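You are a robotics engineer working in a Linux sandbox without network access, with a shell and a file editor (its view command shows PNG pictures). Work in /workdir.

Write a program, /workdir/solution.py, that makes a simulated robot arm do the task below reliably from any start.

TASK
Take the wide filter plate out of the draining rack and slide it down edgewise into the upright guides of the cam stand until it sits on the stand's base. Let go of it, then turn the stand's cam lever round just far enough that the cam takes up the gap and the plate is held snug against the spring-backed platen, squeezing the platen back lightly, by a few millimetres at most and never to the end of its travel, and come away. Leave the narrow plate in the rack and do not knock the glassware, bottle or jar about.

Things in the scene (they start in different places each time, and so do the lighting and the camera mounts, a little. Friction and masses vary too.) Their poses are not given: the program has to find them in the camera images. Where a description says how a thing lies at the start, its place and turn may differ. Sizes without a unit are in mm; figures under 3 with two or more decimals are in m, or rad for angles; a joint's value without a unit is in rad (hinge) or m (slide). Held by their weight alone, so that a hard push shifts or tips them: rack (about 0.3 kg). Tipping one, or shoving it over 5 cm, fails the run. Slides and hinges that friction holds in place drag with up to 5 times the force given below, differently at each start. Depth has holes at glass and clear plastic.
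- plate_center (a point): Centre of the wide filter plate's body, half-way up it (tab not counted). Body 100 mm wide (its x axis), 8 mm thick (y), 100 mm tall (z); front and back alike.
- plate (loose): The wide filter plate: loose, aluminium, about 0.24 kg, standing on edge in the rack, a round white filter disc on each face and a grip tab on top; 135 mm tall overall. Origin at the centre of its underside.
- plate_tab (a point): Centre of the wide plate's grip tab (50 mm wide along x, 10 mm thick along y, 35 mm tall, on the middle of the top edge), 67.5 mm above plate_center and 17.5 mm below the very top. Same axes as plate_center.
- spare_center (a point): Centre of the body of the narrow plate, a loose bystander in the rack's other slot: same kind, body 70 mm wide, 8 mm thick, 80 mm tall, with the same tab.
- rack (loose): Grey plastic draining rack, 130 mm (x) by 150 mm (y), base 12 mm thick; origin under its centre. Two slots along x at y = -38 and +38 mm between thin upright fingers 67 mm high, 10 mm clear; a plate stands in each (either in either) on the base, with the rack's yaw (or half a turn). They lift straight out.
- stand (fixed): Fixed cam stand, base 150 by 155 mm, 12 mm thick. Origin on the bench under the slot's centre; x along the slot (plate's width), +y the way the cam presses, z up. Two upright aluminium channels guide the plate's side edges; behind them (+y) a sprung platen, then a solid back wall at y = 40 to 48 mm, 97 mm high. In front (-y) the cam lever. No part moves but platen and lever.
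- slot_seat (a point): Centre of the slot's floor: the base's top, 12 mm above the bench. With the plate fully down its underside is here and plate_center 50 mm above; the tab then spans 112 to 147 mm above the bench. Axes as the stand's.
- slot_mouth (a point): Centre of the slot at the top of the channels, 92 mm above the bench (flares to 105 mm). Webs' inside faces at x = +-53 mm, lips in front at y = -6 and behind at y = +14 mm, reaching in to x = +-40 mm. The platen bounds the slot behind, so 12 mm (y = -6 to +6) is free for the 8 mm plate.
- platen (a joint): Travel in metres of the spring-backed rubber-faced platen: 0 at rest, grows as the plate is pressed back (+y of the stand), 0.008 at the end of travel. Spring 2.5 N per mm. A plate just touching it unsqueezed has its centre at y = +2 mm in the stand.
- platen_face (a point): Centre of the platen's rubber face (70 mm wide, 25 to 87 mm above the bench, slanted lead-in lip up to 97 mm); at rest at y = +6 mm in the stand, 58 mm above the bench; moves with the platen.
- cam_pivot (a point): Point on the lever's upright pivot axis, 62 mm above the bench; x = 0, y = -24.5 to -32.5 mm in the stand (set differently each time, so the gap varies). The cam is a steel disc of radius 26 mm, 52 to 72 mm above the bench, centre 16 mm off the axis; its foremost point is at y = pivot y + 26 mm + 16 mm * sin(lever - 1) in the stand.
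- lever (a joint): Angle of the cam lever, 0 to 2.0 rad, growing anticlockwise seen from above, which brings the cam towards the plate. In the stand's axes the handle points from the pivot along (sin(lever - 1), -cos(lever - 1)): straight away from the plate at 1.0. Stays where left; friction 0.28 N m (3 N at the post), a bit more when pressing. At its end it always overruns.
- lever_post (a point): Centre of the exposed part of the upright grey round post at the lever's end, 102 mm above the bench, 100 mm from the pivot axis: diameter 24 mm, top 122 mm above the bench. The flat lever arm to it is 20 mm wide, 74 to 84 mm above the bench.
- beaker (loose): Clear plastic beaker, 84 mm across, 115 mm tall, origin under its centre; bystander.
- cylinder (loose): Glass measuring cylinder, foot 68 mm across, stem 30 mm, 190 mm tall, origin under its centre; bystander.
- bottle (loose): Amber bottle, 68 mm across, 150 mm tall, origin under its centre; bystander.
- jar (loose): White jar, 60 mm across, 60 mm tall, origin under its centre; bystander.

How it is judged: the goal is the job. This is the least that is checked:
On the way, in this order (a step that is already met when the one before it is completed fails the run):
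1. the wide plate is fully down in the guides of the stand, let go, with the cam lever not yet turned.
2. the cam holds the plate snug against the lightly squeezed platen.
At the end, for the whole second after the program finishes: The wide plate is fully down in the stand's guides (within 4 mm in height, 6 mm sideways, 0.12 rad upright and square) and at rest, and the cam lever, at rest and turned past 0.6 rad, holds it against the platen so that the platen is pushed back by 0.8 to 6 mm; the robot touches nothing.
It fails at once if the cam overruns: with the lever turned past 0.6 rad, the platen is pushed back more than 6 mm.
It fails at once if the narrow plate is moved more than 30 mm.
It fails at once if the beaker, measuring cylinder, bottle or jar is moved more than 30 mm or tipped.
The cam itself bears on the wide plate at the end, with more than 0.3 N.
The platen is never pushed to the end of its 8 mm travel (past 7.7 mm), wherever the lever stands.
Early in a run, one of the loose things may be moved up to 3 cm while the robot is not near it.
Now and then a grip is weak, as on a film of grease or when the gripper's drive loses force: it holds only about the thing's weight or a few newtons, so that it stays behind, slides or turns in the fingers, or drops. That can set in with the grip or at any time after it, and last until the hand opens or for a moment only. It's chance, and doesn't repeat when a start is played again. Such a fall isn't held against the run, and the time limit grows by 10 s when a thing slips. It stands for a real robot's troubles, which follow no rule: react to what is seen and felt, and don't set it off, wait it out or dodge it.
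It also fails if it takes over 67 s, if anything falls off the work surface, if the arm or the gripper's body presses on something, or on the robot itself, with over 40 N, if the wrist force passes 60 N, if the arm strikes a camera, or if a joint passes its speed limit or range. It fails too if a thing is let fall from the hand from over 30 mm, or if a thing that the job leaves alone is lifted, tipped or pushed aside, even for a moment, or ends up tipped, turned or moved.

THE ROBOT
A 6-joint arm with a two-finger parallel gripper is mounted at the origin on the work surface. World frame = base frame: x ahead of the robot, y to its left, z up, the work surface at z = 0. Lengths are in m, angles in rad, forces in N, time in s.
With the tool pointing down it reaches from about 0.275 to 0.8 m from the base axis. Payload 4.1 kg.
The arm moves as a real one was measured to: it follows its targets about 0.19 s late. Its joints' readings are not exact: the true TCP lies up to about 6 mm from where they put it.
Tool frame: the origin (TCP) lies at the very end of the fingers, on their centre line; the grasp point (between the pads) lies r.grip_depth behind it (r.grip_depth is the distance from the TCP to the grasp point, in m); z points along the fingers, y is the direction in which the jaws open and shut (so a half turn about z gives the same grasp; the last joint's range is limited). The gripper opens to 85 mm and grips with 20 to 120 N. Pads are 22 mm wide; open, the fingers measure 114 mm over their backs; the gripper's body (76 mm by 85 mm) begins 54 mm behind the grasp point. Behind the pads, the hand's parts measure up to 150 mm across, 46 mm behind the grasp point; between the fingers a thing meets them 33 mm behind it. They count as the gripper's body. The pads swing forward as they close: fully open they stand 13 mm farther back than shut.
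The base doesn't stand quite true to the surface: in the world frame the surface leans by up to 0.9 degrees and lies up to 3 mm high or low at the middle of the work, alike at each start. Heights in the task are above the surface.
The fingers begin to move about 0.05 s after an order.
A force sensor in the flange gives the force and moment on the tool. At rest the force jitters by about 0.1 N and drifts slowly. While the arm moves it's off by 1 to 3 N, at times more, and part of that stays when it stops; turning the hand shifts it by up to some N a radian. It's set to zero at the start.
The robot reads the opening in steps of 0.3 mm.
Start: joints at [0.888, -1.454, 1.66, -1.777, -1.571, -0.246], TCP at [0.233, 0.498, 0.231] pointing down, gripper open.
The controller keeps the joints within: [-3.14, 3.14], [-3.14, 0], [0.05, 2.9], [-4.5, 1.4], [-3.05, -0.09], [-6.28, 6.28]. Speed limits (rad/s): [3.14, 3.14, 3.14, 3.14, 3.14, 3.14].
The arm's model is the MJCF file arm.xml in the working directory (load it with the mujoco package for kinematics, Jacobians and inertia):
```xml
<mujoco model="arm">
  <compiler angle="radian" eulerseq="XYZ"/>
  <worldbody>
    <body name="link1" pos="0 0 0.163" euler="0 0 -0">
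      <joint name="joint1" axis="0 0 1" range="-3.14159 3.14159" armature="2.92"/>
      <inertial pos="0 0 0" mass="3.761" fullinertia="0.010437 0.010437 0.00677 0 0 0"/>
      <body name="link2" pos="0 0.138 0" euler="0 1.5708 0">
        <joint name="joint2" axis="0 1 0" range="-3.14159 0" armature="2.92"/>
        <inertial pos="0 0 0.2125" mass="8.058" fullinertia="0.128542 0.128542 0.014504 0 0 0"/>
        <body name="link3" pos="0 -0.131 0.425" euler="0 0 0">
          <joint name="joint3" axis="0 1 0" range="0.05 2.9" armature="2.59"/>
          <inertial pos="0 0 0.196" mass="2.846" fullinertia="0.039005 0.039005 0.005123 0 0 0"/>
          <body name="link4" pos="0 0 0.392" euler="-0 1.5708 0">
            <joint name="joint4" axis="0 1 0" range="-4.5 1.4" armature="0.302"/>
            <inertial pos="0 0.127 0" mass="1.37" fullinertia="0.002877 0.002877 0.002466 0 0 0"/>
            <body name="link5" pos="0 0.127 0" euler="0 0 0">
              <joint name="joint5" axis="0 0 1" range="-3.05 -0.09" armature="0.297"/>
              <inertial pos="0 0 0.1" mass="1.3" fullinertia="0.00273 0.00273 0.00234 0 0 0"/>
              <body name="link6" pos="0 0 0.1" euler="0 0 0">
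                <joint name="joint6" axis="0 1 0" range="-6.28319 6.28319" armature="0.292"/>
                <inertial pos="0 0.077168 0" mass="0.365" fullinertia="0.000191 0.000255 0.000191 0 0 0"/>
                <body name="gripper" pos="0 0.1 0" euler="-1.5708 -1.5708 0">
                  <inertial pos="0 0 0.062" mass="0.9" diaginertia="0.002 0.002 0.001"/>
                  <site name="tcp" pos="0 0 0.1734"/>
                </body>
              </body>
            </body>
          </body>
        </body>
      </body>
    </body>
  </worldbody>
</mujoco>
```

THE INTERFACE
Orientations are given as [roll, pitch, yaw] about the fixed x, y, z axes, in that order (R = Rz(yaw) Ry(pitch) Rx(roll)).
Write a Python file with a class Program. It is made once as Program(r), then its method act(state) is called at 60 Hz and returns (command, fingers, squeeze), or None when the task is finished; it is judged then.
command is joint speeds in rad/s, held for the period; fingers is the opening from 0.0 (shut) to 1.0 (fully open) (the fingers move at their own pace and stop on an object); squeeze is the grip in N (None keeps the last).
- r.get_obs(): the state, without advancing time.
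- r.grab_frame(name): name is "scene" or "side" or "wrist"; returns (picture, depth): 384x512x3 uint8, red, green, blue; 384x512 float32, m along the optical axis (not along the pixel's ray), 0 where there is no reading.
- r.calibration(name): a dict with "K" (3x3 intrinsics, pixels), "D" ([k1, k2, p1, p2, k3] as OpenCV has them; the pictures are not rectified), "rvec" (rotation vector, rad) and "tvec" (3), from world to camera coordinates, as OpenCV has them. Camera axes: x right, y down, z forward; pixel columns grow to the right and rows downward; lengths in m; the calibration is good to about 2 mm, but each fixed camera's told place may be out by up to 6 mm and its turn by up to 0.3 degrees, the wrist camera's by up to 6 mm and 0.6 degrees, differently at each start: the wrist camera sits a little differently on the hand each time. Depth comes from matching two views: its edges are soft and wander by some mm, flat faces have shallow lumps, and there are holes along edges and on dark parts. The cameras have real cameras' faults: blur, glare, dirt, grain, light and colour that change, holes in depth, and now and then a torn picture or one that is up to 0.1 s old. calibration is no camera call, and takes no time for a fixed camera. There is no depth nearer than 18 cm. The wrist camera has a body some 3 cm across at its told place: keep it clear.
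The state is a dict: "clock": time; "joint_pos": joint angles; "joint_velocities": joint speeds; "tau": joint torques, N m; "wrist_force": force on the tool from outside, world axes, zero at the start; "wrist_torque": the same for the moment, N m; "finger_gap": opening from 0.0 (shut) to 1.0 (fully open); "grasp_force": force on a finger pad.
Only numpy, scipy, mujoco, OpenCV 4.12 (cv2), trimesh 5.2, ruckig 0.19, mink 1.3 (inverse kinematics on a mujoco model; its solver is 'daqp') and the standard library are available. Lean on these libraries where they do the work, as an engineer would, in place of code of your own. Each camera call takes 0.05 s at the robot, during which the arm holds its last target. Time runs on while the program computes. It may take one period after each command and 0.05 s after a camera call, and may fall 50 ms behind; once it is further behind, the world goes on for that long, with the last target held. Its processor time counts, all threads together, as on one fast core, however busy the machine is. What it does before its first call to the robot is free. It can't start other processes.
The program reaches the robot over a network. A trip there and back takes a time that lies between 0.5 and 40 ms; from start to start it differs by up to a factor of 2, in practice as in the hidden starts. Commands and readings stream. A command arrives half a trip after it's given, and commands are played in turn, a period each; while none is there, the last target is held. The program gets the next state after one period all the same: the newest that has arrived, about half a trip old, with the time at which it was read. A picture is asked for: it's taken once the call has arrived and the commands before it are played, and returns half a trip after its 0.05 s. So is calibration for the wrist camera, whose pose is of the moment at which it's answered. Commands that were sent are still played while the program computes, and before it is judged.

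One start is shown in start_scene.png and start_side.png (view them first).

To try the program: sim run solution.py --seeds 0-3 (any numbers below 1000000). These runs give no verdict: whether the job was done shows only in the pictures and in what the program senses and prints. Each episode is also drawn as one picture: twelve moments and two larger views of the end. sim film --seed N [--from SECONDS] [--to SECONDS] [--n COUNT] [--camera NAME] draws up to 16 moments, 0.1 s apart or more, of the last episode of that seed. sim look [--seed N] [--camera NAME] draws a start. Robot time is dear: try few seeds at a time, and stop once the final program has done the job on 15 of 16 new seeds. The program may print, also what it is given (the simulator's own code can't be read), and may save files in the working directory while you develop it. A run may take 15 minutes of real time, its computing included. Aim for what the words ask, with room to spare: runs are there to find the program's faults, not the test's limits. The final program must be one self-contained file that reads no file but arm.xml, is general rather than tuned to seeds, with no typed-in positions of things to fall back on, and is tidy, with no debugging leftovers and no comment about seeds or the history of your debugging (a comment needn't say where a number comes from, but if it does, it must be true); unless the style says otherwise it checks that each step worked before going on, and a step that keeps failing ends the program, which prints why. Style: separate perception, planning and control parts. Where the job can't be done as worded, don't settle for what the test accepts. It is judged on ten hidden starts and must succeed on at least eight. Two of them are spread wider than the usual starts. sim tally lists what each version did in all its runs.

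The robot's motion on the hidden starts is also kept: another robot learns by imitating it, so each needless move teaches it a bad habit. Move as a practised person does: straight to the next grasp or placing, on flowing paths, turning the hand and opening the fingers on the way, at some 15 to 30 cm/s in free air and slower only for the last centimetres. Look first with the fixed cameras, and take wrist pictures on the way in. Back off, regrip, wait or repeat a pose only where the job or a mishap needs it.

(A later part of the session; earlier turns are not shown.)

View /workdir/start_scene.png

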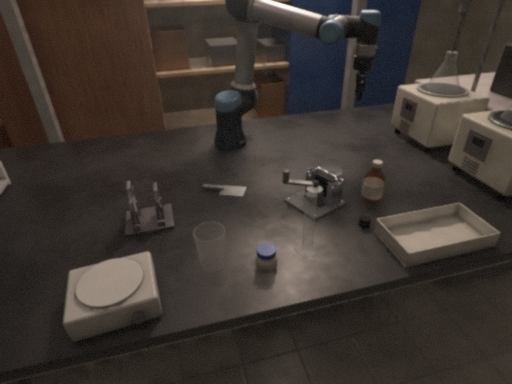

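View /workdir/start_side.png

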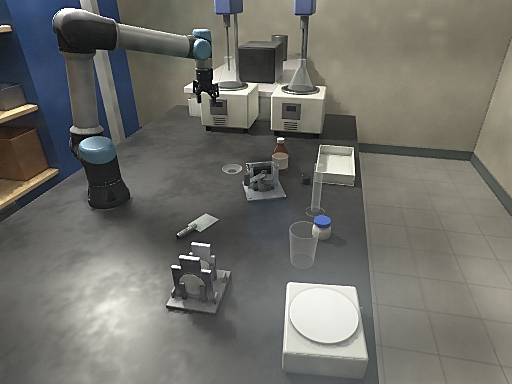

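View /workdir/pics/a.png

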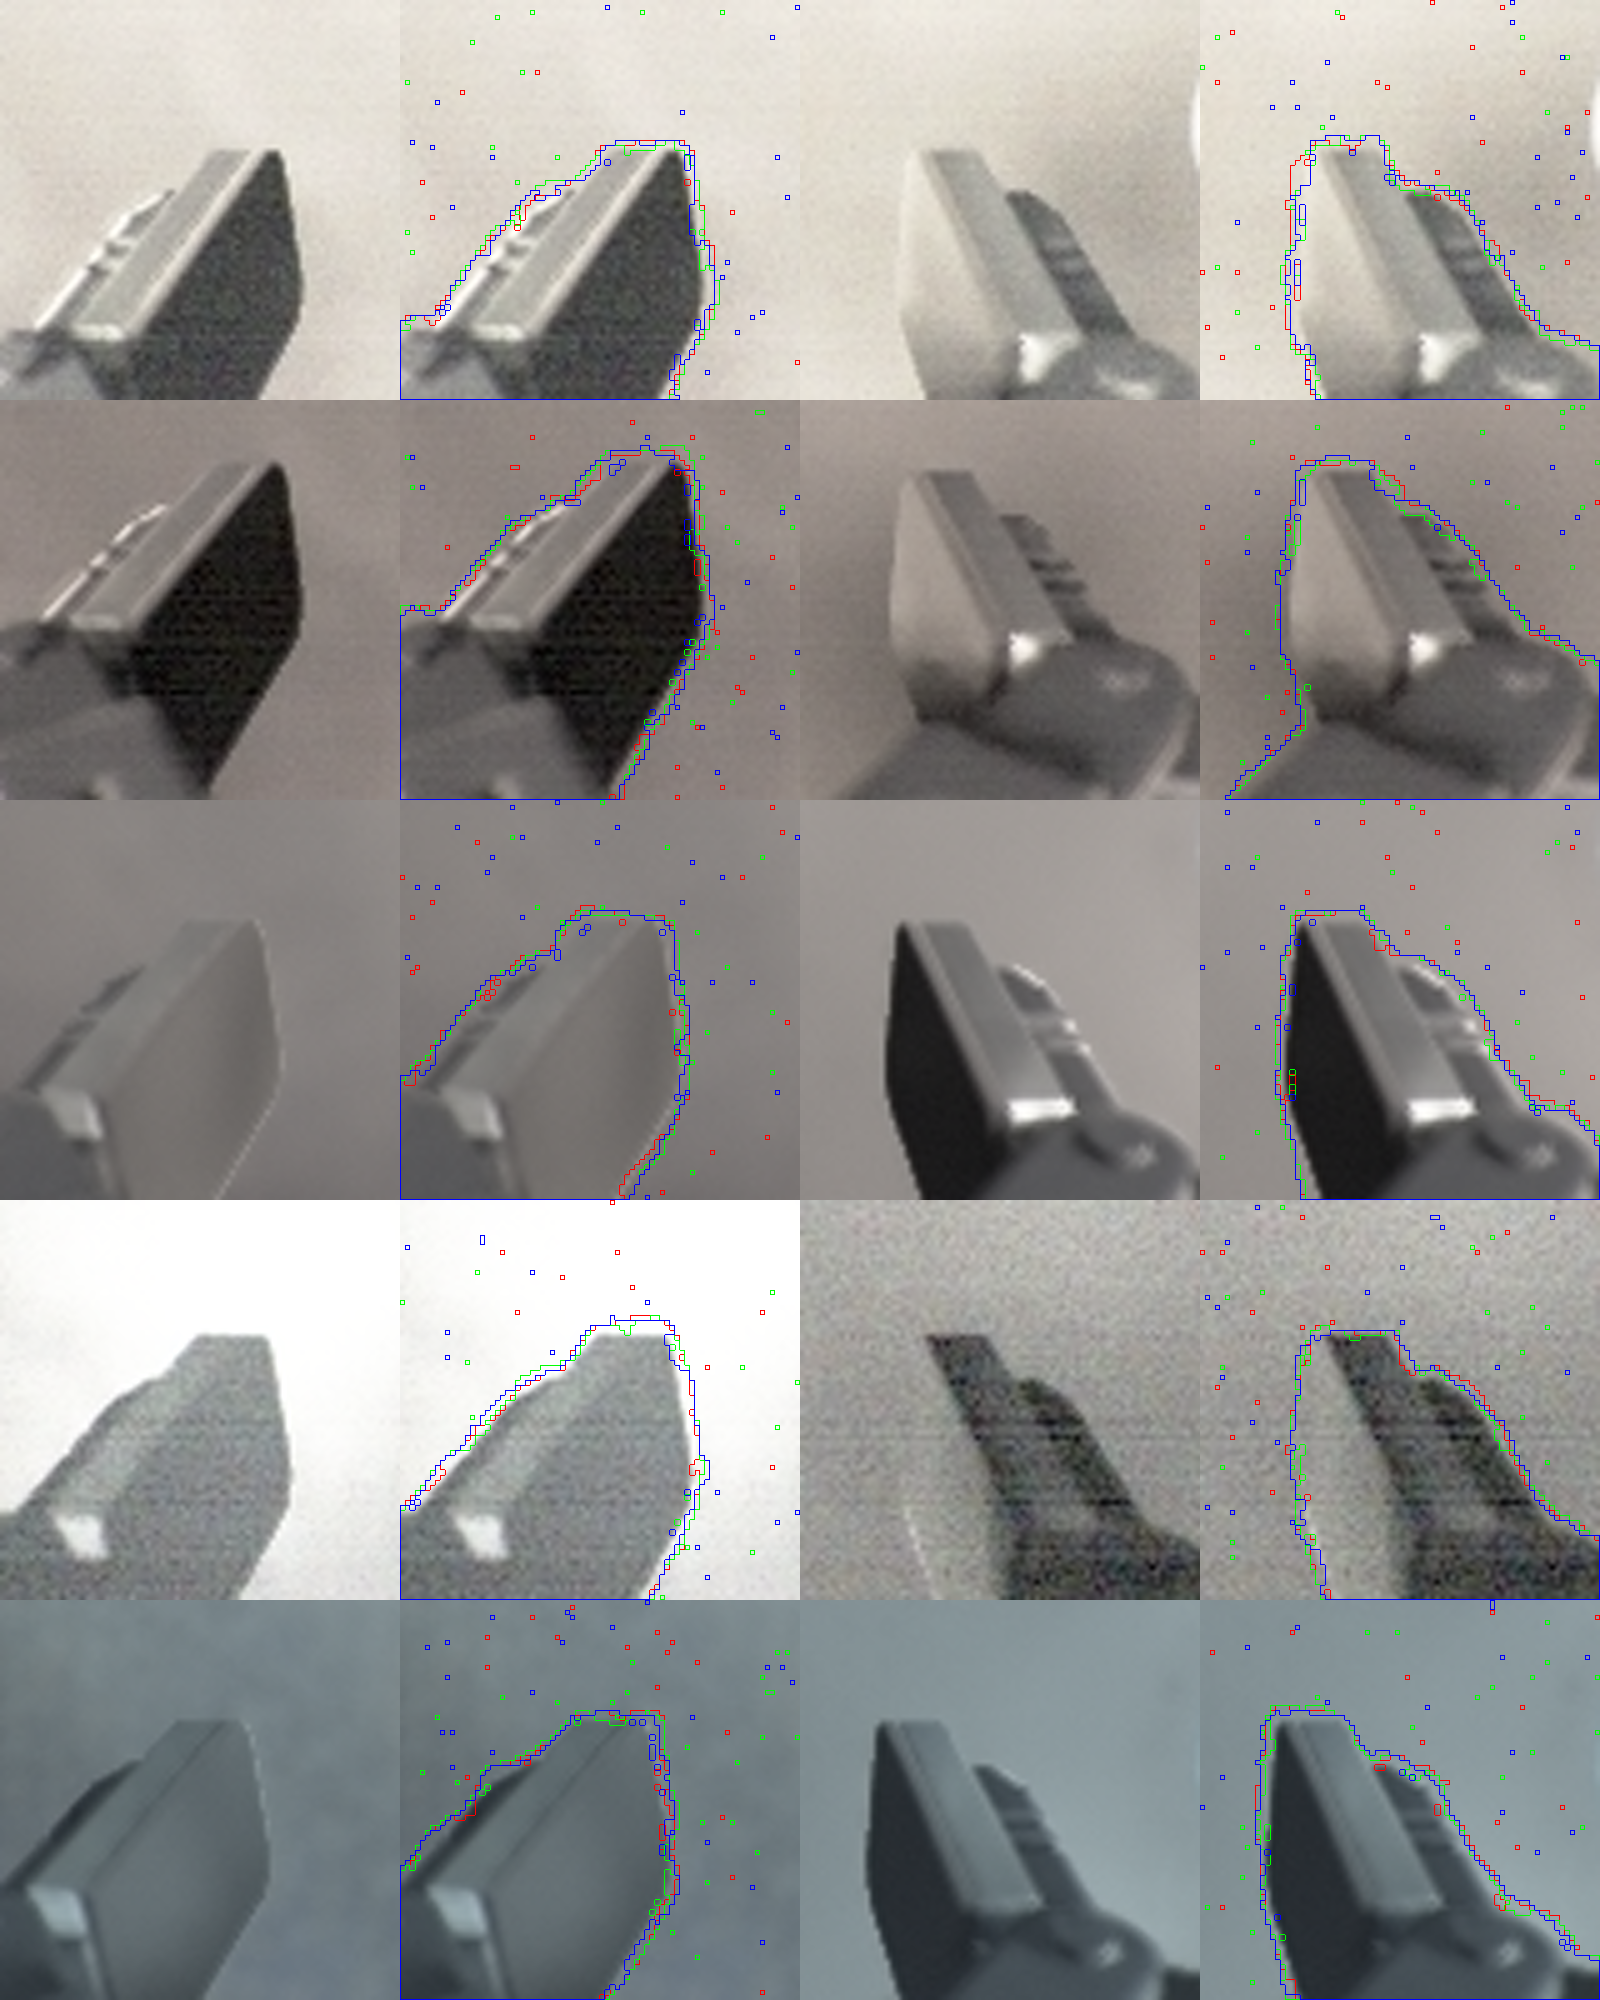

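```bash
cd /workdir; cat > solution.py <<'E'
"""Move the wide filter plate from the rack into the cam stand and clamp it lightly."""
from collections import namedtuple

import cv2
import mink
import mujoco
import numpy as np
import ruckig
from numpy.linalg import inv, norm
from scipy import fft
from scipy.interpolate import CubicHermiteSpline
from scipy.spatial.transform import Rotation

DT = 1 / 60
MM = 1e-3


class Failure(Exception):
    """A step cannot be done: the program ends."""


class Dropped(Exception):
    """The plate is no longer between the fingers."""


# ======================================================================== geometry

def pose(x=0.0, y=0.0, z=0.0, yaw=0.0, pitch=0.0, roll=0.0):
    T = np.eye(4)
    T[:3, :3] = Rotation.from_euler("ZYX", [yaw, pitch, roll]).as_matrix()
    T[:3, 3] = x, y, z
    return T


def coordinates(T):
    """Inverse of pose()."""
    return np.r_[T[:3, 3], Rotation.from_matrix(T[:3, :3]).as_euler("ZYX")]


def transform(T, points):
    return points @ T[:3, :3].T + T[:3, 3]


def wrap(angle, period=2 * np.pi):
    return (angle + period / 2) % period - period / 2


# ======================================================================== shapes of the things
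# An outline is an array [sample, (point, tangent, face normal), xyz] round the rim of a face,
# running anticlockwise as seen from outside.

def path_outline(corners_mm, normal=(0, 0, 1), step=2.0):
    samples = []
    for a, b in zip(np.array(corners_mm[:-1], float), np.array(corners_mm[1:], float)):
        n = max(1, round(norm(b - a) / step))
        samples += [[(a + (b - a) * (i + 0.5) / n) * MM, (b - a) / norm(b - a), normal] for i in range(n)]
    return np.array(samples)


def rectangle(x0, x1, y0, y1, z, step=2.0):
    return path_outline([(x0, y0, z), (x1, y0, z), (x1, y1, z), (x0, y1, z), (x0, y0, z)], step=step)


def circle(x, y, z, radius):
    turn = np.linspace(0, 2 * np.pi, round(np.pi * radius))
    return path_outline(np.c_[x + radius * np.cos(turn), y + radius * np.sin(turn), np.full(len(turn), z)])


def placed(T, outline):
    moved = outline @ T[:3, :3].T
    moved[:, 0] += T[:3, 3]
    return moved


def plate_top(half_width, height):
    """The upward faces of an upright plate: its tab's top and its two shoulders."""
    shoulder = path_outline([(25, -4, height), (half_width, -4, height), (half_width, 4, height), (25, 4, height)],
                            step=1.0)
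    return np.vstack([rectangle(-25, 25, -5, 5, height + 35, step=1.0), shoulder, placed(pose(yaw=np.pi), shoulder)])


def pad_tips():
    """Silhouette of the two fully open pads' tips as the wrist camera sees them, in the tool frame."""
    right = np.array([(11, 49.5, -19), (11, 49.5, -13), (11, 42.5, -13), (-11, 42.5, -13), (-11, 42.5, -24)])
    return np.vstack([path_outline(right, step=0.7), path_outline(right[::-1] * (1, -1, 1), step=0.7)])


BASE_TOP = 0.012            # of both the rack and the stand
RACK_SLOT_Y = 0.038
BODY_HEIGHT, PLATE_HEIGHT = 0.100, 0.135
FLARE_TOP, MOUTH = 0.105, 0.092
LEVER_LENGTH, POST_TOP, POST_WIDTH = 0.100, 0.122, 0.024
PIVOT_Y, PIVOT_SPREAD = -0.0285, 0.004
CAM_RADIUS, CAM_THROW = 0.026, 0.016
PLATE_FRONT_Y = -0.002      # the plate's front face when its back just touches the platen

STAND_OUTLINE = np.vstack([rectangle(-75, 75, -97, 58, 12, step=3.0), rectangle(-59, 59, 40, 48, 97)])
LEVER_OUTLINE = np.vstack([circle(16, 0, 72, 26), circle(0, 0, 90, 11), circle(0, -100, 122, 12),
                           path_outline([(10, -86, 84), (10, -12, 84)]),
                           path_outline([(-10, -12, 84), (-10, -86, 84)])])
RACK_OUTLINE = rectangle(-65, 65, -75, 75, 12, step=3.0)
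WIDE_OUTLINE = plate_top(50, 100)
NARROW_OUTLINE = plate_top(35, 80)
PAD_OUTLINE = pad_tips()

# Rough bulk for the first search, as boxes (x0, x1, y0, y1, z0, z1) in mm. The rack's +y is the wide plate's side.
RACK_BULK = [(-50, 50, 34, 42, 12, 112), (-25, 25, 33, 43, 112, 147),
             (-35, 35, -42, -34, 12, 92), (-25, 25, -43, -33, 92, 127)]
STAND_BULK = [(-58, 58, -10, 48, 12, 98), (-12, 36, -62, -12, 12, 72), (-30, 0, -62, -25, 74, 84),
              (-66, -30, -86, -46, 74, 84), (-88, -62, -106, -78, 74, 122)]


class Stand(namedtuple("Stand", "frame pivot_y lever")):
    """The stand's pose, the cam pivot's place in it and the lever's angle."""

    def lever_frame(self, angle=None):
        """Frame on the pivot axis whose -y runs along the lever."""
        return self.frame @ pose(y=self.pivot_y, yaw=(self.lever if angle is None else angle) - 1)

    def squeeze(self):
        """How far the cam pushes a seated plate into the platen; negative while there is a gap."""
        return self.pivot_y + CAM_RADIUS + CAM_THROW * np.sin(self.lever - 1) - PLATE_FRONT_Y

    def lever_for(self, squeeze):
        return 1 + np.arcsin((squeeze + PLATE_FRONT_Y - self.pivot_y - CAM_RADIUS) / CAM_THROW)


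# ======================================================================== perception

class Lens:
    def __init__(self, calibration):
        self.K, self.D = calibration["K"], calibration["D"]
        pixels = np.dstack(np.meshgrid(np.arange(512.0), np.arange(384.0))).reshape(-1, 1, 2)
        flat = cv2.undistortPointsIter(pixels, self.K, self.D, None, None, (cv2.TERM_CRITERIA_COUNT, 15, 0))
        self.rays = np.dstack([flat.reshape(384, 512, 2), np.ones((384, 512))]).astype(np.float32)

    def project(self, points):
        k1, k2, p1, p2, k3 = self.D
        x, y = (points[:, :2] / np.maximum(points[:, 2:], 1e-3)).T
        r2 = x * x + y * y
        radial = 1 + r2 * (k1 + r2 * (k2 + r2 * k3))
        bent = np.c_[x * radial + 2 * p1 * x * y + p2 * (r2 + 2 * x * x),
                     y * radial + 2 * p2 * x * y + p1 * (r2 + 2 * y * y)]
        return bent * self.K.diagonal()[:2] + self.K[:2, 2]


def told_pose(calibration):
    T = np.eye(4)
    T[:3, :3], T[:3, 3] = Rotation.from_rotvec(calibration["rvec"]).as_matrix(), calibration["tvec"]
    return inv(T)


def sample(image, pixels, how=cv2.INTER_NEAREST):
    return cv2.remap(image, pixels.astype(np.float32), None, how)


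class View:
    """A picture and its depth, seen from the camera pose `camera`."""

    def __init__(self, lens, picture, depth, camera):
        self.lens, self.picture, self.depth, self.camera = lens, picture, depth, camera
        self.ground = np.eye(4)
        self.drift = 0.0

    def level(self):
        """Refer the view to the bench top that it sees; `ground` leads back to the frame it came in."""
        points = self.cloud(stride=4)
        points = points[(np.abs(points[:, 2]) < 0.04) & (norm(points[:, :2], axis=1) < 0.92) & (points[:, 0] > 0.1)]
        if len(points) < 300:
            return self
        design = np.c_[points[:, :2], np.ones(len(points))]
        plane = np.array([0, 0, np.median(points[:, 2])])
        for tolerance in (0.012, 0.007, 0.005, 0.004):
            near = np.abs(design @ plane - points[:, 2]) < tolerance
            plane = np.linalg.lstsq(design[near], points[near, 2], rcond=None)[0]
        self.ground = pose(z=plane[2], pitch=-plane[0], roll=plane[1])
        self.camera = inv(self.ground) @ self.camera
        return self

    def cloud(self, stride=1):
        """The depth readings as points, without those smeared across edges."""
        kernel = np.ones((3, 3), np.uint8)
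        spread = cv2.dilate(self.depth, kernel) - cv2.erode(np.where(self.depth > 0, self.depth, np.float32(9)), kernel)
        depth = np.where(spread < 0.032 * self.depth, self.depth, 0)[::stride, ::stride]
        valid = depth > 0
        return transform(self.camera, self.lens.rays[::stride, ::stride][valid] * depth[valid, None])

    def project(self, points):
        return self.lens.project(transform(inv(self.camera), points))

    def rise(self, outline, pixels):
        """Height over each outline sample's face of what is seen at its row of pixels; NaN in holes."""
        depth = sample(self.depth, pixels)
        points = transform(self.camera, sample(self.lens.rays, pixels) * depth[..., None])
        return np.where(depth > 0, np.einsum("nmk,nk->nm", points - outline[:, None, 0], outline[:, 2]), np.nan)


class BulkFinder:
    """Finds an upright thing in a point cloud by correlating height layers with its rough bulk."""

    CELL = 0.005
    LAYERS = np.array([0.028, 0.055, 0.080, 0.107, 0.130, 0.160, 0.200])
    YAWS = np.arange(48) * 2 * np.pi / 48

    def __init__(self, bulk, shape):
        self.shape = shape
        boxes = np.array(bulk) * MM
        low, high = boxes[:, None, None, None, ::2], boxes[:, None, None, None, 1::2]
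        span = np.arange(-28, 29) * self.CELL
        heights, xs, ys = np.meshgrid((self.LAYERS[1:] + self.LAYERS[:-1]) / 2, span, span, indexing="ij")
        spectra = []
        for yaw in self.YAWS:
            points = transform(pose(yaw=-yaw), np.stack([xs, ys, heights], -1))
            distance = norm(np.maximum(np.maximum(low - points, points - high), 0), axis=-1).min(0)
            weight = np.clip(1.5 - distance / 0.008, -2, 1)
            weight[(weight < 0) & (np.hypot(xs, ys) > 0.1)] = 0
            padded = np.zeros((len(heights), *shape), np.float32)
            padded[:, :57, :57] = weight
            spectra.append(np.conj(fft.rfft2(np.roll(padded, (-28, -28), (1, 2)))))
        self.spectra = np.array(spectra)

    def find(self, points, centre, yaw=0.0, yaw_range=np.pi):
        """Best (x, y, yaw) within the arm's reach in the window round `centre`, and its score."""
        corner = np.asarray(centre) - np.array(self.shape) * self.CELL / 2
        cells = np.c_[np.searchsorted(self.LAYERS, points[:, 2]) - 1,
                      np.round((points[:, :2] - corner) / self.CELL)].astype(int)
        occupied = np.zeros((len(self.LAYERS) - 1, *self.shape), np.float32)
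        occupied[tuple(cells[((cells >= 0) & (cells < occupied.shape)).all(1)].T)] = 1
        tried = np.flatnonzero(np.abs(wrap(self.YAWS - yaw)) <= yaw_range)
        scores = fft.irfft2(np.einsum("alij,lij->aij", self.spectra[tried], fft.rfft2(occupied)))
        places = corner + np.moveaxis(np.indices(self.shape), 0, -1) * self.CELL
        scores *= norm(places, axis=-1) < 0.85
        a, i, j = np.unravel_index(scores.argmax(), scores.shape)
        return np.r_[places[i, j], wrap(self.YAWS[tried[a]])], scores[a, i, j]


# Edge detectors: each looks along the outline's image normals and gives, per sample, the offset in pixels
# at which it sees the edge, and a weight from 0 to 1.

def along(pixels, normals, offsets):
    return pixels[:, None] + normals[:, None] * np.asarray(offsets)[:, None]


def best_step(inside, outside, offsets):
    """Where, nearest the middle, three `inside` pixels are followed by three `outside` ones."""
    def triple(a):
        return (a[:, :-2] + a[:, 1:-1] + a[:, 2:]) / 3
    strength = triple(inside)[:, :-3] * triple(outside)[:, 3:]
    middles = offsets[2:-3] + 0.5
    best = (strength - 0.01 * np.abs(middles)).argmax(1)
    peak = strength[np.arange(len(best)), best]
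    return middles[best], np.where(peak > 0.35, peak, 0)


def depth_edges(view, outline, pixels, normals, reach):
    offsets = np.arange(-reach - 3, reach + 4)
    rise = view.rise(outline, along(pixels, normals, offsets))
    hole = np.isnan(rise)
    inside = np.where(hole, 0.2, np.clip(1.6 - np.abs(rise) / 0.005, 0, 1))
    outside = np.where(hole, 0.3, np.clip(-rise / 0.005 - 0.4, 0, 1))
    return best_step(inside, outside, offsets)


def hole_edges(view, outline, pixels, normals, reach):
    """For things too near for depth, whose hole in the depth is a little larger than they are."""
    offsets = np.arange(-reach - 3, reach + 4)
    hole = (sample(view.depth, along(pixels, normals, offsets)) == 0).astype(float)
    offset, weight = best_step(hole, 1 - hole, offsets)
    return offset - 1.5, weight


def picture_edges(view, outline, pixels, normals, reach):
    offsets = np.arange(-reach - 0.75, reach + 0.8, 0.25)
    grey = cv2.GaussianBlur(cv2.cvtColor(view.picture, cv2.COLOR_RGB2GRAY).astype(np.float32), (0, 0), 0.8)
    profile = sample(grey, along(pixels, normals, offsets), cv2.INTER_LINEAR)
    slope = np.abs(profile[:, 4:] - profile[:, :-4])
    peak, best = slope.max(1), slope.argmax(1)
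    crest = np.maximum(slope - 0.7 * peak[:, None], 0)
    found = (best > 0) & (best < slope.shape[1] - 1) & (peak > 2)
    return crest @ offsets[2:-2] / (crest.sum(1) + 1e-9), found * np.minimum(peak / 10, 1)


def exposed_edges(view, outline, pixels, normals, reach):
    """Picture edges, only where the depth shows the face with a drop beside it."""
    offset, weight = picture_edges(view, outline, pixels, normals, reach)
    inner, outer = view.rise(outline, along(pixels, normals, [-3, 4])).T
    return offset, weight * (np.abs(inner) < 0.008) * (outer < -0.003)


SOLID_STAGES = [(depth_edges, 14), (depth_edges, 8), (depth_edges, 4), (exposed_edges, 2.5), (exposed_edges, 2)]
NEAR_STAGES = [(hole_edges, 16), (hole_edges, 8), (hole_edges, 4), (picture_edges, 2), (picture_edges, 1.5)]


def fit_outline(view, model, guess, spread, stages=SOLID_STAGES):
    """Adjust the parameters of `model` (parameters -> outline) so that it lies on the edges seen.

    Returns them and, per outline sample, whether an edge was found there.
    """
    guess, spread = np.array(guess, float), np.array(spread, float)
    x = guess.copy()
    for detector, reach in stages:
        outline = model(x)
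        pixels = view.project(outline[:, 0])
        tangents = view.project(outline[:, 0] + 1e-4 * outline[:, 1]) - pixels
        normals = tangents[:, ::-1] * (-1, 1) / (norm(tangents, axis=1, keepdims=True) + 1e-12)
        offset, weight = detector(view, outline, pixels, normals, reach)
        jacobian = np.array([((view.project(model(x + nudge)[:, 0]) - pixels) * normals).sum(1) / 1e-5
                             for nudge in 1e-5 * np.eye(len(x))]).T
        prior = np.diag(4 / spread ** 2)
        step = np.zeros(len(x))
        for scale in reach * np.array([0.8, 0.6, 0.4, 0.3, 0.3]):
            robust = weight / (1 + ((offset - jacobian @ step) / scale) ** 2)
            step = np.linalg.solve(jacobian.T @ (jacobian * robust[:, None]) + prior,
                                   jacobian.T @ (robust * offset) + prior @ (guess - x))
        x += step
    return x, (weight > 0) & (np.abs(offset - jacobian @ step) < 1.2)


class Perception:
    """Cameras in, poses out. Poses are in the bench frame: the world frame levelled to the bench top."""

    WORK_CENTRE = (0.52, 0.0)

    def __init__(self, robot):
        self.robot = robot
        self.rack_far, self.stand_far = (BulkFinder(bulk, (180, 288)) for bulk in (RACK_BULK, STAND_BULK))
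        self.rack_near, self.stand_near = (BulkFinder(bulk, (64, 64)) for bulk in (RACK_BULK, STAND_BULK))
        self.lenses, self.fixed_views = {}, []
        self.bench = self.mount = None

    def fixed_view(self, name):
        calibration = self.robot.calibration(name)
        if name not in self.lenses:
            self.lenses[name] = Lens(calibration)
        return View(self.lenses[name], *self.robot.grab_frame(name), told_pose(calibration)).level()

    def survey(self):
        """Rough poses of the rack and the stand from the fixed cameras, or None."""
        self.fixed_views = [self.fixed_view(name) for name in ("scene", "side")]
        self.bench = pose(*np.mean([coordinates(view.ground) for view in self.fixed_views], 0))
        points = np.vstack([view.cloud() for view in self.fixed_views])
        points = points[points[:, 2] > BulkFinder.LAYERS[0]]
        (rack, rack_score), (stand, stand_score) = (finder.find(points, self.WORK_CENTRE)
                                                    for finder in (self.rack_far, self.stand_far))
        if rack_score < 120 or stand_score < 200 or norm(rack[:2] - stand[:2]) < 0.12:
            return None
        return pose(*rack[:2], yaw=rack[2]), pose(*stand[:2], yaw=stand[2])

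    def tallest_between(self, start, end, margin):
        """Height of the tallest space along a straight way that neither fixed camera sees through (glass too)."""
        span = np.arange(-margin, margin + 0.005, 0.008)
        disc = np.array([(x, y) for x in span for y in span if np.hypot(x, y) <= margin])
        places = np.unique(np.round((np.linspace(start, end, 16)[:, None] + disc).reshape(-1, 2) / 0.008), axis=0) * 0.008
        for height in np.arange(0.19, 0.12, -0.02):
            points = np.c_[places, np.full(len(places), height)]
            blocked = np.ones(len(points), bool)
            for view in self.fixed_views:
                depth = sample(cv2.medianBlur(view.depth, 3), view.project(points)[None])[0]
                blocked &= depth < transform(inv(view.camera), points)[:, 2] + 0.03
            if blocked.sum() >= 3:
                return height + 0.01
        return POST_TOP

    def calibrate_wrist(self, hand_in_world):
        """Find where the wrist camera really sits from its picture of the open fingers. The arm must be at rest."""
        calibration = self.robot.calibration("wrist")
        self.lenses["wrist"] = Lens(calibration)
        told = inv(hand_in_world) @ told_pose(calibration)
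        view = View(self.lenses["wrist"], *self.robot.grab_frame("wrist"), told)
        shift, seen = fit_outline(view, lambda x: placed(pose(*x), PAD_OUTLINE), np.zeros(3), [0.005] * 3, NEAR_STAGES)
        self.mount = pose(*-shift) @ told
        return seen.mean() > 0.25 and norm(shift) < 0.012

    def wrist_view(self, hand_pose):
        """Take a wrist picture; `hand_pose` turns joint angles into the hand's pose."""
        before = self.robot.get_obs()
        picture, depth = self.robot.grab_frame("wrist")
        after = self.robot.get_obs()
        joints = CubicHermiteSpline([before["clock"], after["clock"]], [before["joint_pos"], after["joint_pos"]],
                                    [before["joint_velocities"], after["joint_velocities"]])
        moment = max(after["clock"] - 0.05, before["clock"])
        camera = hand_pose(joints(moment)) @ self.mount
        earlier = hand_pose(joints(moment) - 0.1 * joints(moment, 1)) @ self.mount
        view = View(self.lenses["wrist"], picture, depth, camera).level()
        view.drift = norm((camera - earlier)[:2, 3])
        return view

    def find_rack(self, view, rough):
        """Poses of the rack and of the wide plate in it, or None."""
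        x, y, _, yaw = coordinates(rough)[:4]
        guess, _ = self.rack_near.find(view.cloud(stride=2), (x, y), yaw, 0.4)

        def frames(p):
            rack = pose(p[0], p[1], 0, p[2])
            return (rack, rack @ pose(p[3], RACK_SLOT_Y + p[4], BASE_TOP, p[5]),
                    rack @ pose(p[6], p[7] - RACK_SLOT_Y, BASE_TOP))

        def model(p):
            return np.vstack([placed(*part) for part in zip(frames(p), (RACK_OUTLINE, WIDE_OUTLINE, NARROW_OUTLINE))])

        p, seen = fit_outline(view, model, np.r_[guess, np.zeros(5)], [0.02, 0.02, 0.2, 0.002, 0.001, 0.02, 0.01, 0.001])
        on_rack, on_plate, _ = np.split(seen, np.cumsum([len(RACK_OUTLINE), len(WIDE_OUTLINE)]))
        if on_plate.mean() < 0.3:
            return None
        return [view.ground @ frame for frame in frames(p)[:2]]

    def find_stand(self, view, rough, search):
        """The stand as the view shows it, or None. With `search`, `rough` may be centimetres out."""
        x, y, _, yaw = coordinates(inv(view.ground) @ rough.frame)[:4]
        lever = rough.lever
        if search:
            points = view.cloud(stride=2)
            (x, y, yaw), _ = self.stand_near.find(points, (x, y), yaw, 0.3)
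            u, v, w = transform(inv(pose(x, y, 0, yaw) @ pose(y=PIVOT_Y)), points).T
            on_lever = (np.abs(w - 0.1) < 0.025) & (np.abs(np.hypot(u, v) - 0.08) < 0.03) & (v < -0.01)
            if on_lever.sum() > 20:
                lever = 1 + np.median(np.arctan2(u, -v)[on_lever])

        def model(p):
            stand = Stand(pose(p[0], p[1], 0, p[2]), p[3], p[4])
            return np.vstack([placed(stand.frame, STAND_OUTLINE), placed(stand.lever_frame(), LEVER_OUTLINE)])

        p, seen = fit_outline(view, model, [x, y, yaw, rough.pivot_y, lever], [0.02, 0.02, 0.2, 0.004, 0.2])
        on_stand, on_lever = np.split(seen, [len(STAND_OUTLINE)])
        if on_stand.mean() < 0.25 or on_lever.mean() < 0.25 or abs(p[3] - PIVOT_Y) > PIVOT_SPREAD + 0.0015:
            return None
        return Stand(view.ground @ pose(p[0], p[1], 0, p[2]), p[3], p[4])


# ======================================================================== control

class Profile:
    """Jerk-limited motion of a few coordinates towards a target that may be changed at any time."""

    def __init__(self, size, acceleration, jerk):
        self.generator = ruckig.Ruckig(size, DT)
        self.input, self.output = ruckig.InputParameter(size), ruckig.OutputParameter(size)
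        self.input.synchronization = ruckig.Synchronization.Phase
        self.input.max_acceleration, self.input.max_jerk = [acceleration] * size, [jerk] * size
        self.size = size
        self.reset(np.zeros(size))

    @property
    def position(self):
        return np.array(self.input.current_position)

    @property
    def target(self):
        return np.array(self.input.target_position)

    def reset(self, position):
        self.input.current_position = self.input.target_position = list(position)
        self.input.current_velocity = self.input.current_acceleration = [0.0] * self.size
        self.time_left = 0.0

    def shift(self, offset):
        self.input.current_position = list(self.position + offset)
        self.input.target_position = list(self.target + offset)

    def aim(self, target, speed, duration=0.0):
        way = np.abs(np.atleast_1d(target) - self.position)
        self.input.target_position = list(np.atleast_1d(target))
        self.input.max_velocity = list(speed * np.maximum(way / max(norm(way), 1e-9), 0.4))
        self.input.minimum_duration = duration or None
        trajectory = ruckig.Trajectory(self.size)
        self.generator.calculate(self.input, trajectory)
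        self.time_left = trajectory.duration

    def brake(self):
        velocity = np.array(self.input.current_velocity)
        seconds = norm(velocity) / (2 * self.input.max_acceleration[0]) + 0.1
        self.aim(self.position + velocity * seconds, max(norm(velocity), 0.01))

    def step(self):
        if self.time_left > 0:
            self.generator.update(self.input, self.output)
            self.output.pass_to_input(self.input)
            self.time_left = max(self.output.trajectory.duration - self.output.time, 0.0)
            self.input.minimum_duration = self.input.minimum_duration and self.time_left or None
        return self.position


class Arm:
    """Steers a frame fixed to the hand through the bench frame.

    Its level travel, its height and its turn each have a profile of their own, so that they can overlap.
    """

    FULL_OPENING = 0.085
    LAG = 0.22

    def __init__(self):
        model = mujoco.MjModel.from_xml_path("arm.xml")
        self.commanded, self.scratch = mink.Configuration(model), mink.Configuration(model)
        self.task = mink.FrameTask("tcp", "site", position_cost=1.0, orientation_cost=1.0)
        self.limits = [mink.ConfigurationLimit(model),
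                       mink.VelocityLimit(model, {model.joint(i).name: 2.4 for i in range(model.njnt)})]
        self.travel, self.height, self.turn = Profile(2, 0.7, 4.0), Profile(1, 0.7, 5.0), Profile(3, 3.0, 16.0)
        self.bench = self.hand_in_frame = np.eye(4)
        self.opening, self.squeeze = self.FULL_OPENING, 40.0
        self.state, self.engaged = None, False
        self.raw_force, self.force_zero = np.zeros(3), np.zeros(3)

    def sense(self, state):
        self.state = state
        self.raw_force += 0.5 * (state["wrist_force"] - self.raw_force)

    @property
    def gap(self):
        return self.state["finger_gap"] * self.FULL_OPENING

    @property
    def force(self):
        return self.raw_force - self.force_zero

    def tare(self):
        self.force_zero = self.raw_force.copy()

    def hand_pose(self, joints):
        self.scratch.update(joints)
        return inv(self.bench) @ self.scratch.get_transform_frame_to_world("tcp", "site").as_matrix()

    def where(self):
        """Measured coordinates of the steered frame."""
        return coordinates(self.hand_pose(self.state["joint_pos"]) @ inv(self.hand_in_frame))

    def engage(self, bench, hand_in_frame):
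        self.bench, self.engaged = bench, True
        self.commanded.update(self.state["joint_pos"])
        self.steer(hand_in_frame)

    def steer(self, hand_in_frame):
        """From now on steer the frame in which the hand has this pose. The profiles must be at rest."""
        self.hand_in_frame = hand_in_frame
        now = coordinates(self.hand_pose(self.commanded.q) @ inv(hand_in_frame))
        self.travel.reset(now[:2])
        self.height.reset(now[2:3])
        self.turn.reset(now[3:])

    def head_for(self, frame, speed):
        """Travel and turn towards the place of `frame`, leaving the height as it is."""
        goal = coordinates(frame)
        self.travel.aim(goal[:2], speed)
        self.turn.aim(self.turn.position + wrap(goal[3:] - self.turn.position), 1.4, 0.85 * self.travel.time_left)

    def halt_height(self):
        """Stop rising or sinking where the arm is now, which is short of its target."""
        self.height.reset(self.where()[2:3])

    def give_way(self, threshold):
        """Let the level position yield to a sideways force beyond `threshold`."""
        push = self.force[:2]
        if norm(push) > threshold:
            self.travel.shift(push * (1 - threshold / norm(push)) * 0.0005 * DT)

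    def time_left(self):
        return max(self.travel.time_left, self.height.time_left, self.turn.time_left)

    def command(self):
        speeds = np.zeros(6)
        if self.engaged:
            frame = pose(*self.travel.step(), *self.height.step(), *self.turn.step())
            self.task.set_target(mink.SE3.from_matrix(self.bench @ frame @ self.hand_in_frame))
            speeds = mink.solve_ik(self.commanded, [self.task], DT, "daqp", damping=1e-6, limits=self.limits)
            self.commanded.integrate_inplace(speeds, DT)
        return speeds, self.opening / self.FULL_OPENING, self.squeeze


# ======================================================================== planning

DOWN = pose(roll=np.pi)
TAB_GRASP = pose(z=BODY_HEIGHT) @ DOWN                           # the hand in the plate's frame
POST_GRASP = pose(y=-LEVER_LENGTH, z=0.093, yaw=np.pi / 2) @ DOWN  # in the lever's frame, camera towards the cam
CRUISE, RISE = 0.28, 0.2
SQUEEZE = 0.003


def facing(frame, yaw):
    """`frame`, or the same after half a turn about its z, whichever is nearer to `yaw`."""
    return frame if abs(wrap(coordinates(frame)[3] - yaw)) <= np.pi / 2 else frame @ pose(yaw=np.pi)


class Program:
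    """The job as a sequence of steps. Each step is a generator that yields once per control period."""

    def __init__(self, robot):
        self.arm = Arm()
        self.eyes = Perception(robot)
        self.rack = self.stand = None
        self.script = self.job()

    def act(self, state):
        self.arm.sense(state)
        try:
            next(self.script)
        except StopIteration:
            return None
        return self.arm.command()

    def job(self):
        try:
            yield from self.look_round()
            yield from self.take_from_rack()
            yield from self.carry()
            yield from self.insert()
            yield from self.let_go()
            yield from self.turn_lever()
            yield from self.come_away()
        except (Failure, Dropped) as failure:
            print("Stopped:", repr(failure))

    # ------------------------------------------------------------------ helpers

    def until(self, condition, timeout=8.0):
        for _ in range(round(timeout / DT)):
            if condition():
                return
            yield

    def pause(self, seconds):
        yield from self.until(lambda: False, seconds)

    def arrive(self, tolerance=0.001):
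        arm = self.arm
        yield from self.until(lambda: arm.time_left() == 0)
        goal = np.r_[arm.travel.target, arm.height.target]
        yield from self.until(lambda: norm(arm.where()[:3] - goal) < tolerance, 0.5)

    def look(self):
        return self.eyes.wrist_view(self.arm.hand_pose)

    def level_speed(self):
        arm = self.arm
        q, qd = arm.state["joint_pos"], arm.state["joint_velocities"]
        return norm((arm.hand_pose(q + 0.01 * qd) - arm.hand_pose(q))[:2, 3]) / 0.01

    def check_held(self):
        if self.arm.gap < 0.005:
            raise Dropped

    # ------------------------------------------------------------------ steps

    def look_round(self):
        arm = self.arm
        if not any(self.eyes.calibrate_wrist(arm.hand_pose(arm.state["joint_pos"])) for _ in range(3)):
            raise Failure("the wrist camera does not show the fingers")
        found = self.eyes.survey() or self.eyes.survey() or self.eyes.survey()
        if found is None:
            raise Failure("the fixed cameras do not show the rack and the stand")
        self.rack, self.stand = found[0], Stand(found[1], PIVOT_Y, 0.15)
        arm.engage(self.eyes.bench, TAB_GRASP)
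        yield

    def take_from_rack(self):
        arm = self.arm
        yaw = coordinates(self.stand.frame)[3]
        plate = facing(self.rack @ pose(y=RACK_SLOT_Y, z=BASE_TOP), yaw)
        arm.head_for(plate, CRUISE)
        arm.height.aim(0.14, RISE, 1.5)
        yield from self.until(lambda: arm.travel.time_left < 1.2)
        arm.opening = 0.05
        yield from self.until(lambda: arm.travel.time_left < 0.6)
        arm.height.aim(0.085, 0.06)
        yield from self.until(lambda: arm.travel.time_left < 0.2)
        for _ in range(6):
            view = self.look()
            found = self.eyes.find_rack(view, self.rack)
            if found:
                self.rack, plate = found[0], facing(found[1], yaw)
                arm.head_for(plate, CRUISE)
                if view.drift < 0.002:
                    break
            yield
            yield from self.until(lambda: arm.travel.time_left == 0 and self.level_speed() < 0.015, 1.5)
        else:
            raise Failure("the wrist camera does not show the wide plate in the rack")
        arm.tare()
        arm.height.aim(plate[2, 3], 0.14)
        arm.opening = 0.034
        yield from self.until(lambda: arm.where()[2] < plate[2, 3] + 0.006)
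        arm.opening, arm.squeeze = 0.0, 60.0
        yield from self.until(lambda: arm.state["grasp_force"] > 30, 0.6)
        yield from self.pause(0.05)
        self.check_held()

    def carry(self):
        arm = self.arm
        slot = self.stand.frame @ pose(z=MOUTH)
        clear = max(self.eyes.tallest_between(arm.travel.position, slot[:2, 3], 0.075), 0.127) + 0.028
        arm.height.aim(clear, RISE)
        while arm.height.position[0] < clear - 0.045:
            self.check_held()
            yield
        arm.head_for(slot, CRUISE)
        while arm.travel.time_left > 0.25:
            self.check_held()
            yield
        arm.height.aim(FLARE_TOP + 0.012, 0.05)
        for attempt in range(6):
            view = self.look()
            found = self.eyes.find_stand(view, self.stand, search=True)
            self.check_held()
            if found:
                self.stand = found
                arm.head_for(found.frame @ pose(z=MOUTH), CRUISE)
                if view.drift < 0.002:
                    break
            yield
            yield from self.until(lambda: arm.travel.time_left == 0 and self.level_speed() < 0.015, 1.5)
        else:
            raise Failure("the wrist camera does not show the stand")

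    def insert(self):
        arm = self.arm
        floor = self.stand.frame[2, 3]
        seat = floor + BASE_TOP
        yield from self.until(lambda: arm.travel.time_left < 0.15)
        arm.tare()
        arm.height.aim(seat, 0.04)
        fast = slow = False
        while True:
            self.check_held()
            arm.give_way(3.0)
            z = arm.where()[2]
            if arm.force[2] > (5.0 if slow else 10.0):
                arm.halt_height()
                break
            if not fast and z < floor + MOUTH - 0.002:
                fast = True
                arm.height.aim(seat + 0.003, 0.1)
            if fast and not slow and arm.height.time_left < 0.1:
                slow = True
                arm.height.aim(seat - 0.005, 0.012)
            if slow and z < seat - 0.004:
                break
            yield
        print("seat", z - seat, arm.force)
        if z > seat + 0.004:
            raise Failure("jammed")

    def let_go(self):
        arm = self.arm
        arm.opening = 0.046
        yield from self.until(lambda: arm.gap > 0.016, 1.0)
        arm.steer(DOWN)
        arm.height.aim(0.175, RISE)
        yield from self.until(lambda: arm.height.position[0] > 0.155)
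        post = self.stand.lever_frame() @ POST_GRASP @ DOWN
        arm.head_for(post, CRUISE)
        yield from self.pause(0.25)
        found = self.eyes.find_stand(self.look(), self.stand, search=False)
        if found:
            self.stand = self.stand._replace(pivot_y=(found.pivot_y + self.stand.pivot_y) / 2)

    def turn_lever(self):
        arm = self.arm
        post = self.stand.lever_frame() @ POST_GRASP @ DOWN
        arm.head_for(post, CRUISE)
        yield from self.until(lambda: arm.travel.time_left < 0.25)
        arm.height.aim(post[2, 3], 0.12)
        yield from self.until(lambda: arm.where()[2] < post[2, 3] + 0.006)
        arm.opening, arm.squeeze = 0.0, 40.0
        yield from self.until(lambda: arm.state["grasp_force"] > 25, 0.6)
        yield from self.until(lambda: arm.time_left() == 0)
        arm.steer(POST_GRASP)
        arm.tare()
        goal = self.stand.lever_for(SQUEEZE)
        arm.turn.aim(arm.turn.position + (goal - self.stand.lever, 0, 0), 0.8)
        yield from self.until(lambda: arm.time_left() == 0)
        yield from self.pause(0.4)
        self.stand = self.stand._replace(lever=goal)

    def come_away(self):
        arm = self.arm
        arm.opening = 0.06
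        yield from self.until(lambda: arm.gap > 0.032, 1.0)
        arm.steer(DOWN)
        arm.height.aim(0.23, RISE)
        yield from self.arrive(0.003)
        found = self.eyes.find_stand(self.look(), self.stand, search=False)
        print("planned", self.stand[1:], "seen", found and (found[1:], found.squeeze()))
E
cat > dev/rec.py <<'E'
"""Runs solution.py and records what it senses."""
import sys; sys.path.insert(0,'/workdir')
import importlib, pickle, time, os, numpy as np, solution as S
class Tap:
    def __init__(s,r,rec): s.r=r;s.rec=rec
    def __getattr__(s,k): return getattr(s.r,k)
    def grab_frame(s,n):
        a=s.r.get_obs();f=s.r.grab_frame(n);s.rec['frames'].append((n,f,a,s.r.get_obs()));return f
    def calibration(s,n):
        c=s.r.calibration(n);s.rec['cal'].setdefault(n,c);return c
class Program(S.Program):
    def __init__(s,r):
        s.rec=dict(frames=[],cal={},log=[],views=[],calls=[]);super().__init__(Tap(r,s.rec))
        for name in [n for n in dir(S.Perception) if n.startswith(('find_','survey','tallest','calibrate','wrist_view'))]: s.wrap(name)
    def wrap(s,name):
        f=getattr(s.eyes,name)
        def g(*a,**k):
            t=time.process_time();o=f(*a,**k)
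            a=[('view',len(s.rec['frames'])-1,x.ground@x.camera,x.drift) if isinstance(x,S.View) else (tuple(x) if isinstance(x,tuple) else x) for x in a if not callable(x)]
            if name!='wrist_view': s.rec['calls'].append((s.arm.state['clock'],name,a,k,tuple(o) if isinstance(o,tuple) else o,time.process_time()-t))
            return o
        setattr(s.eyes,name,g)
    def stack(s):
        g=s.script;n=[]
        while g is not None and hasattr(g,'gi_code'): n.append(g.gi_code.co_name);g=g.gi_yieldfrom
        return '/'.join(x for x in n[1:] if x not in('until','pause','arrive'))
    def act(s,st):
        try: o=super().act(st)
        except Exception:
            import traceback;traceback.print_exc(file=sys.stdout);o=None
        a=s.arm
        if o is None:
            s.rec['bench']=s.eyes.bench;s.rec['mount']=s.eyes.mount
            name='run_%.0f_%.0f_%d'%(s.stand.frame[0,3]*1e3,s.stand.frame[1,3]*1e3,os.getpid()) if s.stand else 'run_fail_%d'%os.getpid()
            pickle.dump(s.rec,open(f'/workdir/data/{name}.pkl','wb'))
            ph=[];
            for l in s.rec['log']:
                if not ph or ph[-1][1]!=l[1]: ph.append((round(l[0]['clock'],1),l[1]))
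            print(name,' '.join(f'{t}:{p}' for t,p in ph))
        else: s.rec['log'].append((st,s.stack(),a.commanded.q.copy(),a.opening,a.force.copy()))
        return o
E
cat > dev/t0.py <<'E'
import sys; sys.path.insert(0,'/workdir')
import pickle,glob,time,numpy as np,solution as S,cv2
np.set_printoptions(precision=3,suppress=True,linewidth=200)
class Fake:
    def grab_frame(s,n): s.i+=1;return s.d[n][s.i%3]
    def calibration(s,n): return s.d[n+'_cal']
r=Fake();r.i=0;t=time.time();E=S.Perception(r);A=S.Arm();print(time.time()-t)
ff=S.BulkFinder.find
def f(s,*a):
    o=ff(s,*a);print('  ',o[0],int(o[1]),end='');return o
S.BulkFinder.find=f
fo=S.fit_outline
def g(*a):
    o=fo(*a);print(' ',(o[0]*1e3).round(1),o[1].mean().round(2),end='');return o
S.fit_outline=g
for f in sorted(glob.glob('data/cap*')):
    r.d=pickle.load(open(f,'rb'));t=time.time();o=E.survey();print(' t',round(time.time()-t,2),E.tallest_between(o[0][:2,3],o[1][:2,3],.075),round(time.time()-t,2))
    for _ in range(3):E.calibrate_wrist(A.hand_pose(r.d['st']['joint_pos']))
    print()
E
python dev/t0.py
```

```text
1.942659616470337
   [ 0.495 -0.16  -0.524] 357   [ 0.67   0.045 -0.262] 625 t 0.4 0.18000000000000002 0.41
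  [-3.3  1.7 -4.9] 0.7  [-3.   1.9 -5.5] 0.66  [-3.   2.  -5.7] 0.65
   [ 0.61  -0.34  -3.142] 270   [0.655 0.09  0.393] 620 t 0.24 0.2 0.24
  [-3.  -4.4 -3.3] 0.79  [-3.  -4.4 -3.3] 0.78  [-3.  -4.4 -3.3] 0.79
   [ 0.485 -0.25  -0.393] 343   [0.49  0.265 0.   ] 600 t 0.25 0.2 0.26
  [4.  1.  0.6] 0.7  [3.6 1.  0.5] 0.73  [3.6 1.  0.5] 0.74
   [ 0.55  -0.315 -0.262] 373   [ 0.51   0.015 -0.131] 650 t 0.24 0.2 0.25
  [-5.   0.5 -1. ] 0.75  [-4.7  0.5 -0.9] 0.76  [-4.7  0.5 -0.9] 0.76
   [ 0.52  -0.27  -2.749] 315   [0.47  0.185 0.262] 558 t 0.25 0.2 0.26
  [-0.1 -0.4 -5.2] 0.72  [-0.1 -0.3 -5.2] 0.73  [-0.1 -0.3 -5.2] 0.73
   [ 0.51  -0.37   2.749] 429   [0.67 0.02 0.  ] 601 t 0.24 0.16000000000000003 0.25
  [ 0.8 -0.4  1.9] 0.83  [ 0.8 -0.4  1.9] 0.83  [ 0.8 -0.4  1.9] 0.83
   [ 0.47  -0.265  0.131] 262   [0.71  0.035 0.   ] 649 t 0.22 0.2 0.23
  [-0.4  1.5 -7.1] 0.77  [-0.5  1.4 -7. ] 0.79  [-0.5  1.5 -7.1] 0.76
   [ 0.475 -0.35   2.749] 398   [0.585 0.195 0.262] 611 t 0.25 0.18000000000000002 0.26
  [-0.6 -2.4 -3. ] 0.72  [-2.  -2.4 -3.2] 0.78  [-1.9 -2.4 -3.2] 0.78
   [ 0.44  -0.285  2.88 ] 346   [ 0.685  0.14  -0.131] 545 t 0.25 0.2 0.26
  [-0.5 -2.2 -4. ] 0.71  [-0.5 -2.2 -4. ] 0.71  [-0.5 -2.2 -4. ] 0.71
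   [ 0.585 -0.235 -0.393] 365   [0.535 0.135 0.393] 590 t 0.25 0.2 0.25
  [ 0.6  2.1 -3.6] 0.69  [ 0.2  2.1 -3.7] 0.67  [ 1.2  2.  -3.5] 0.64
```

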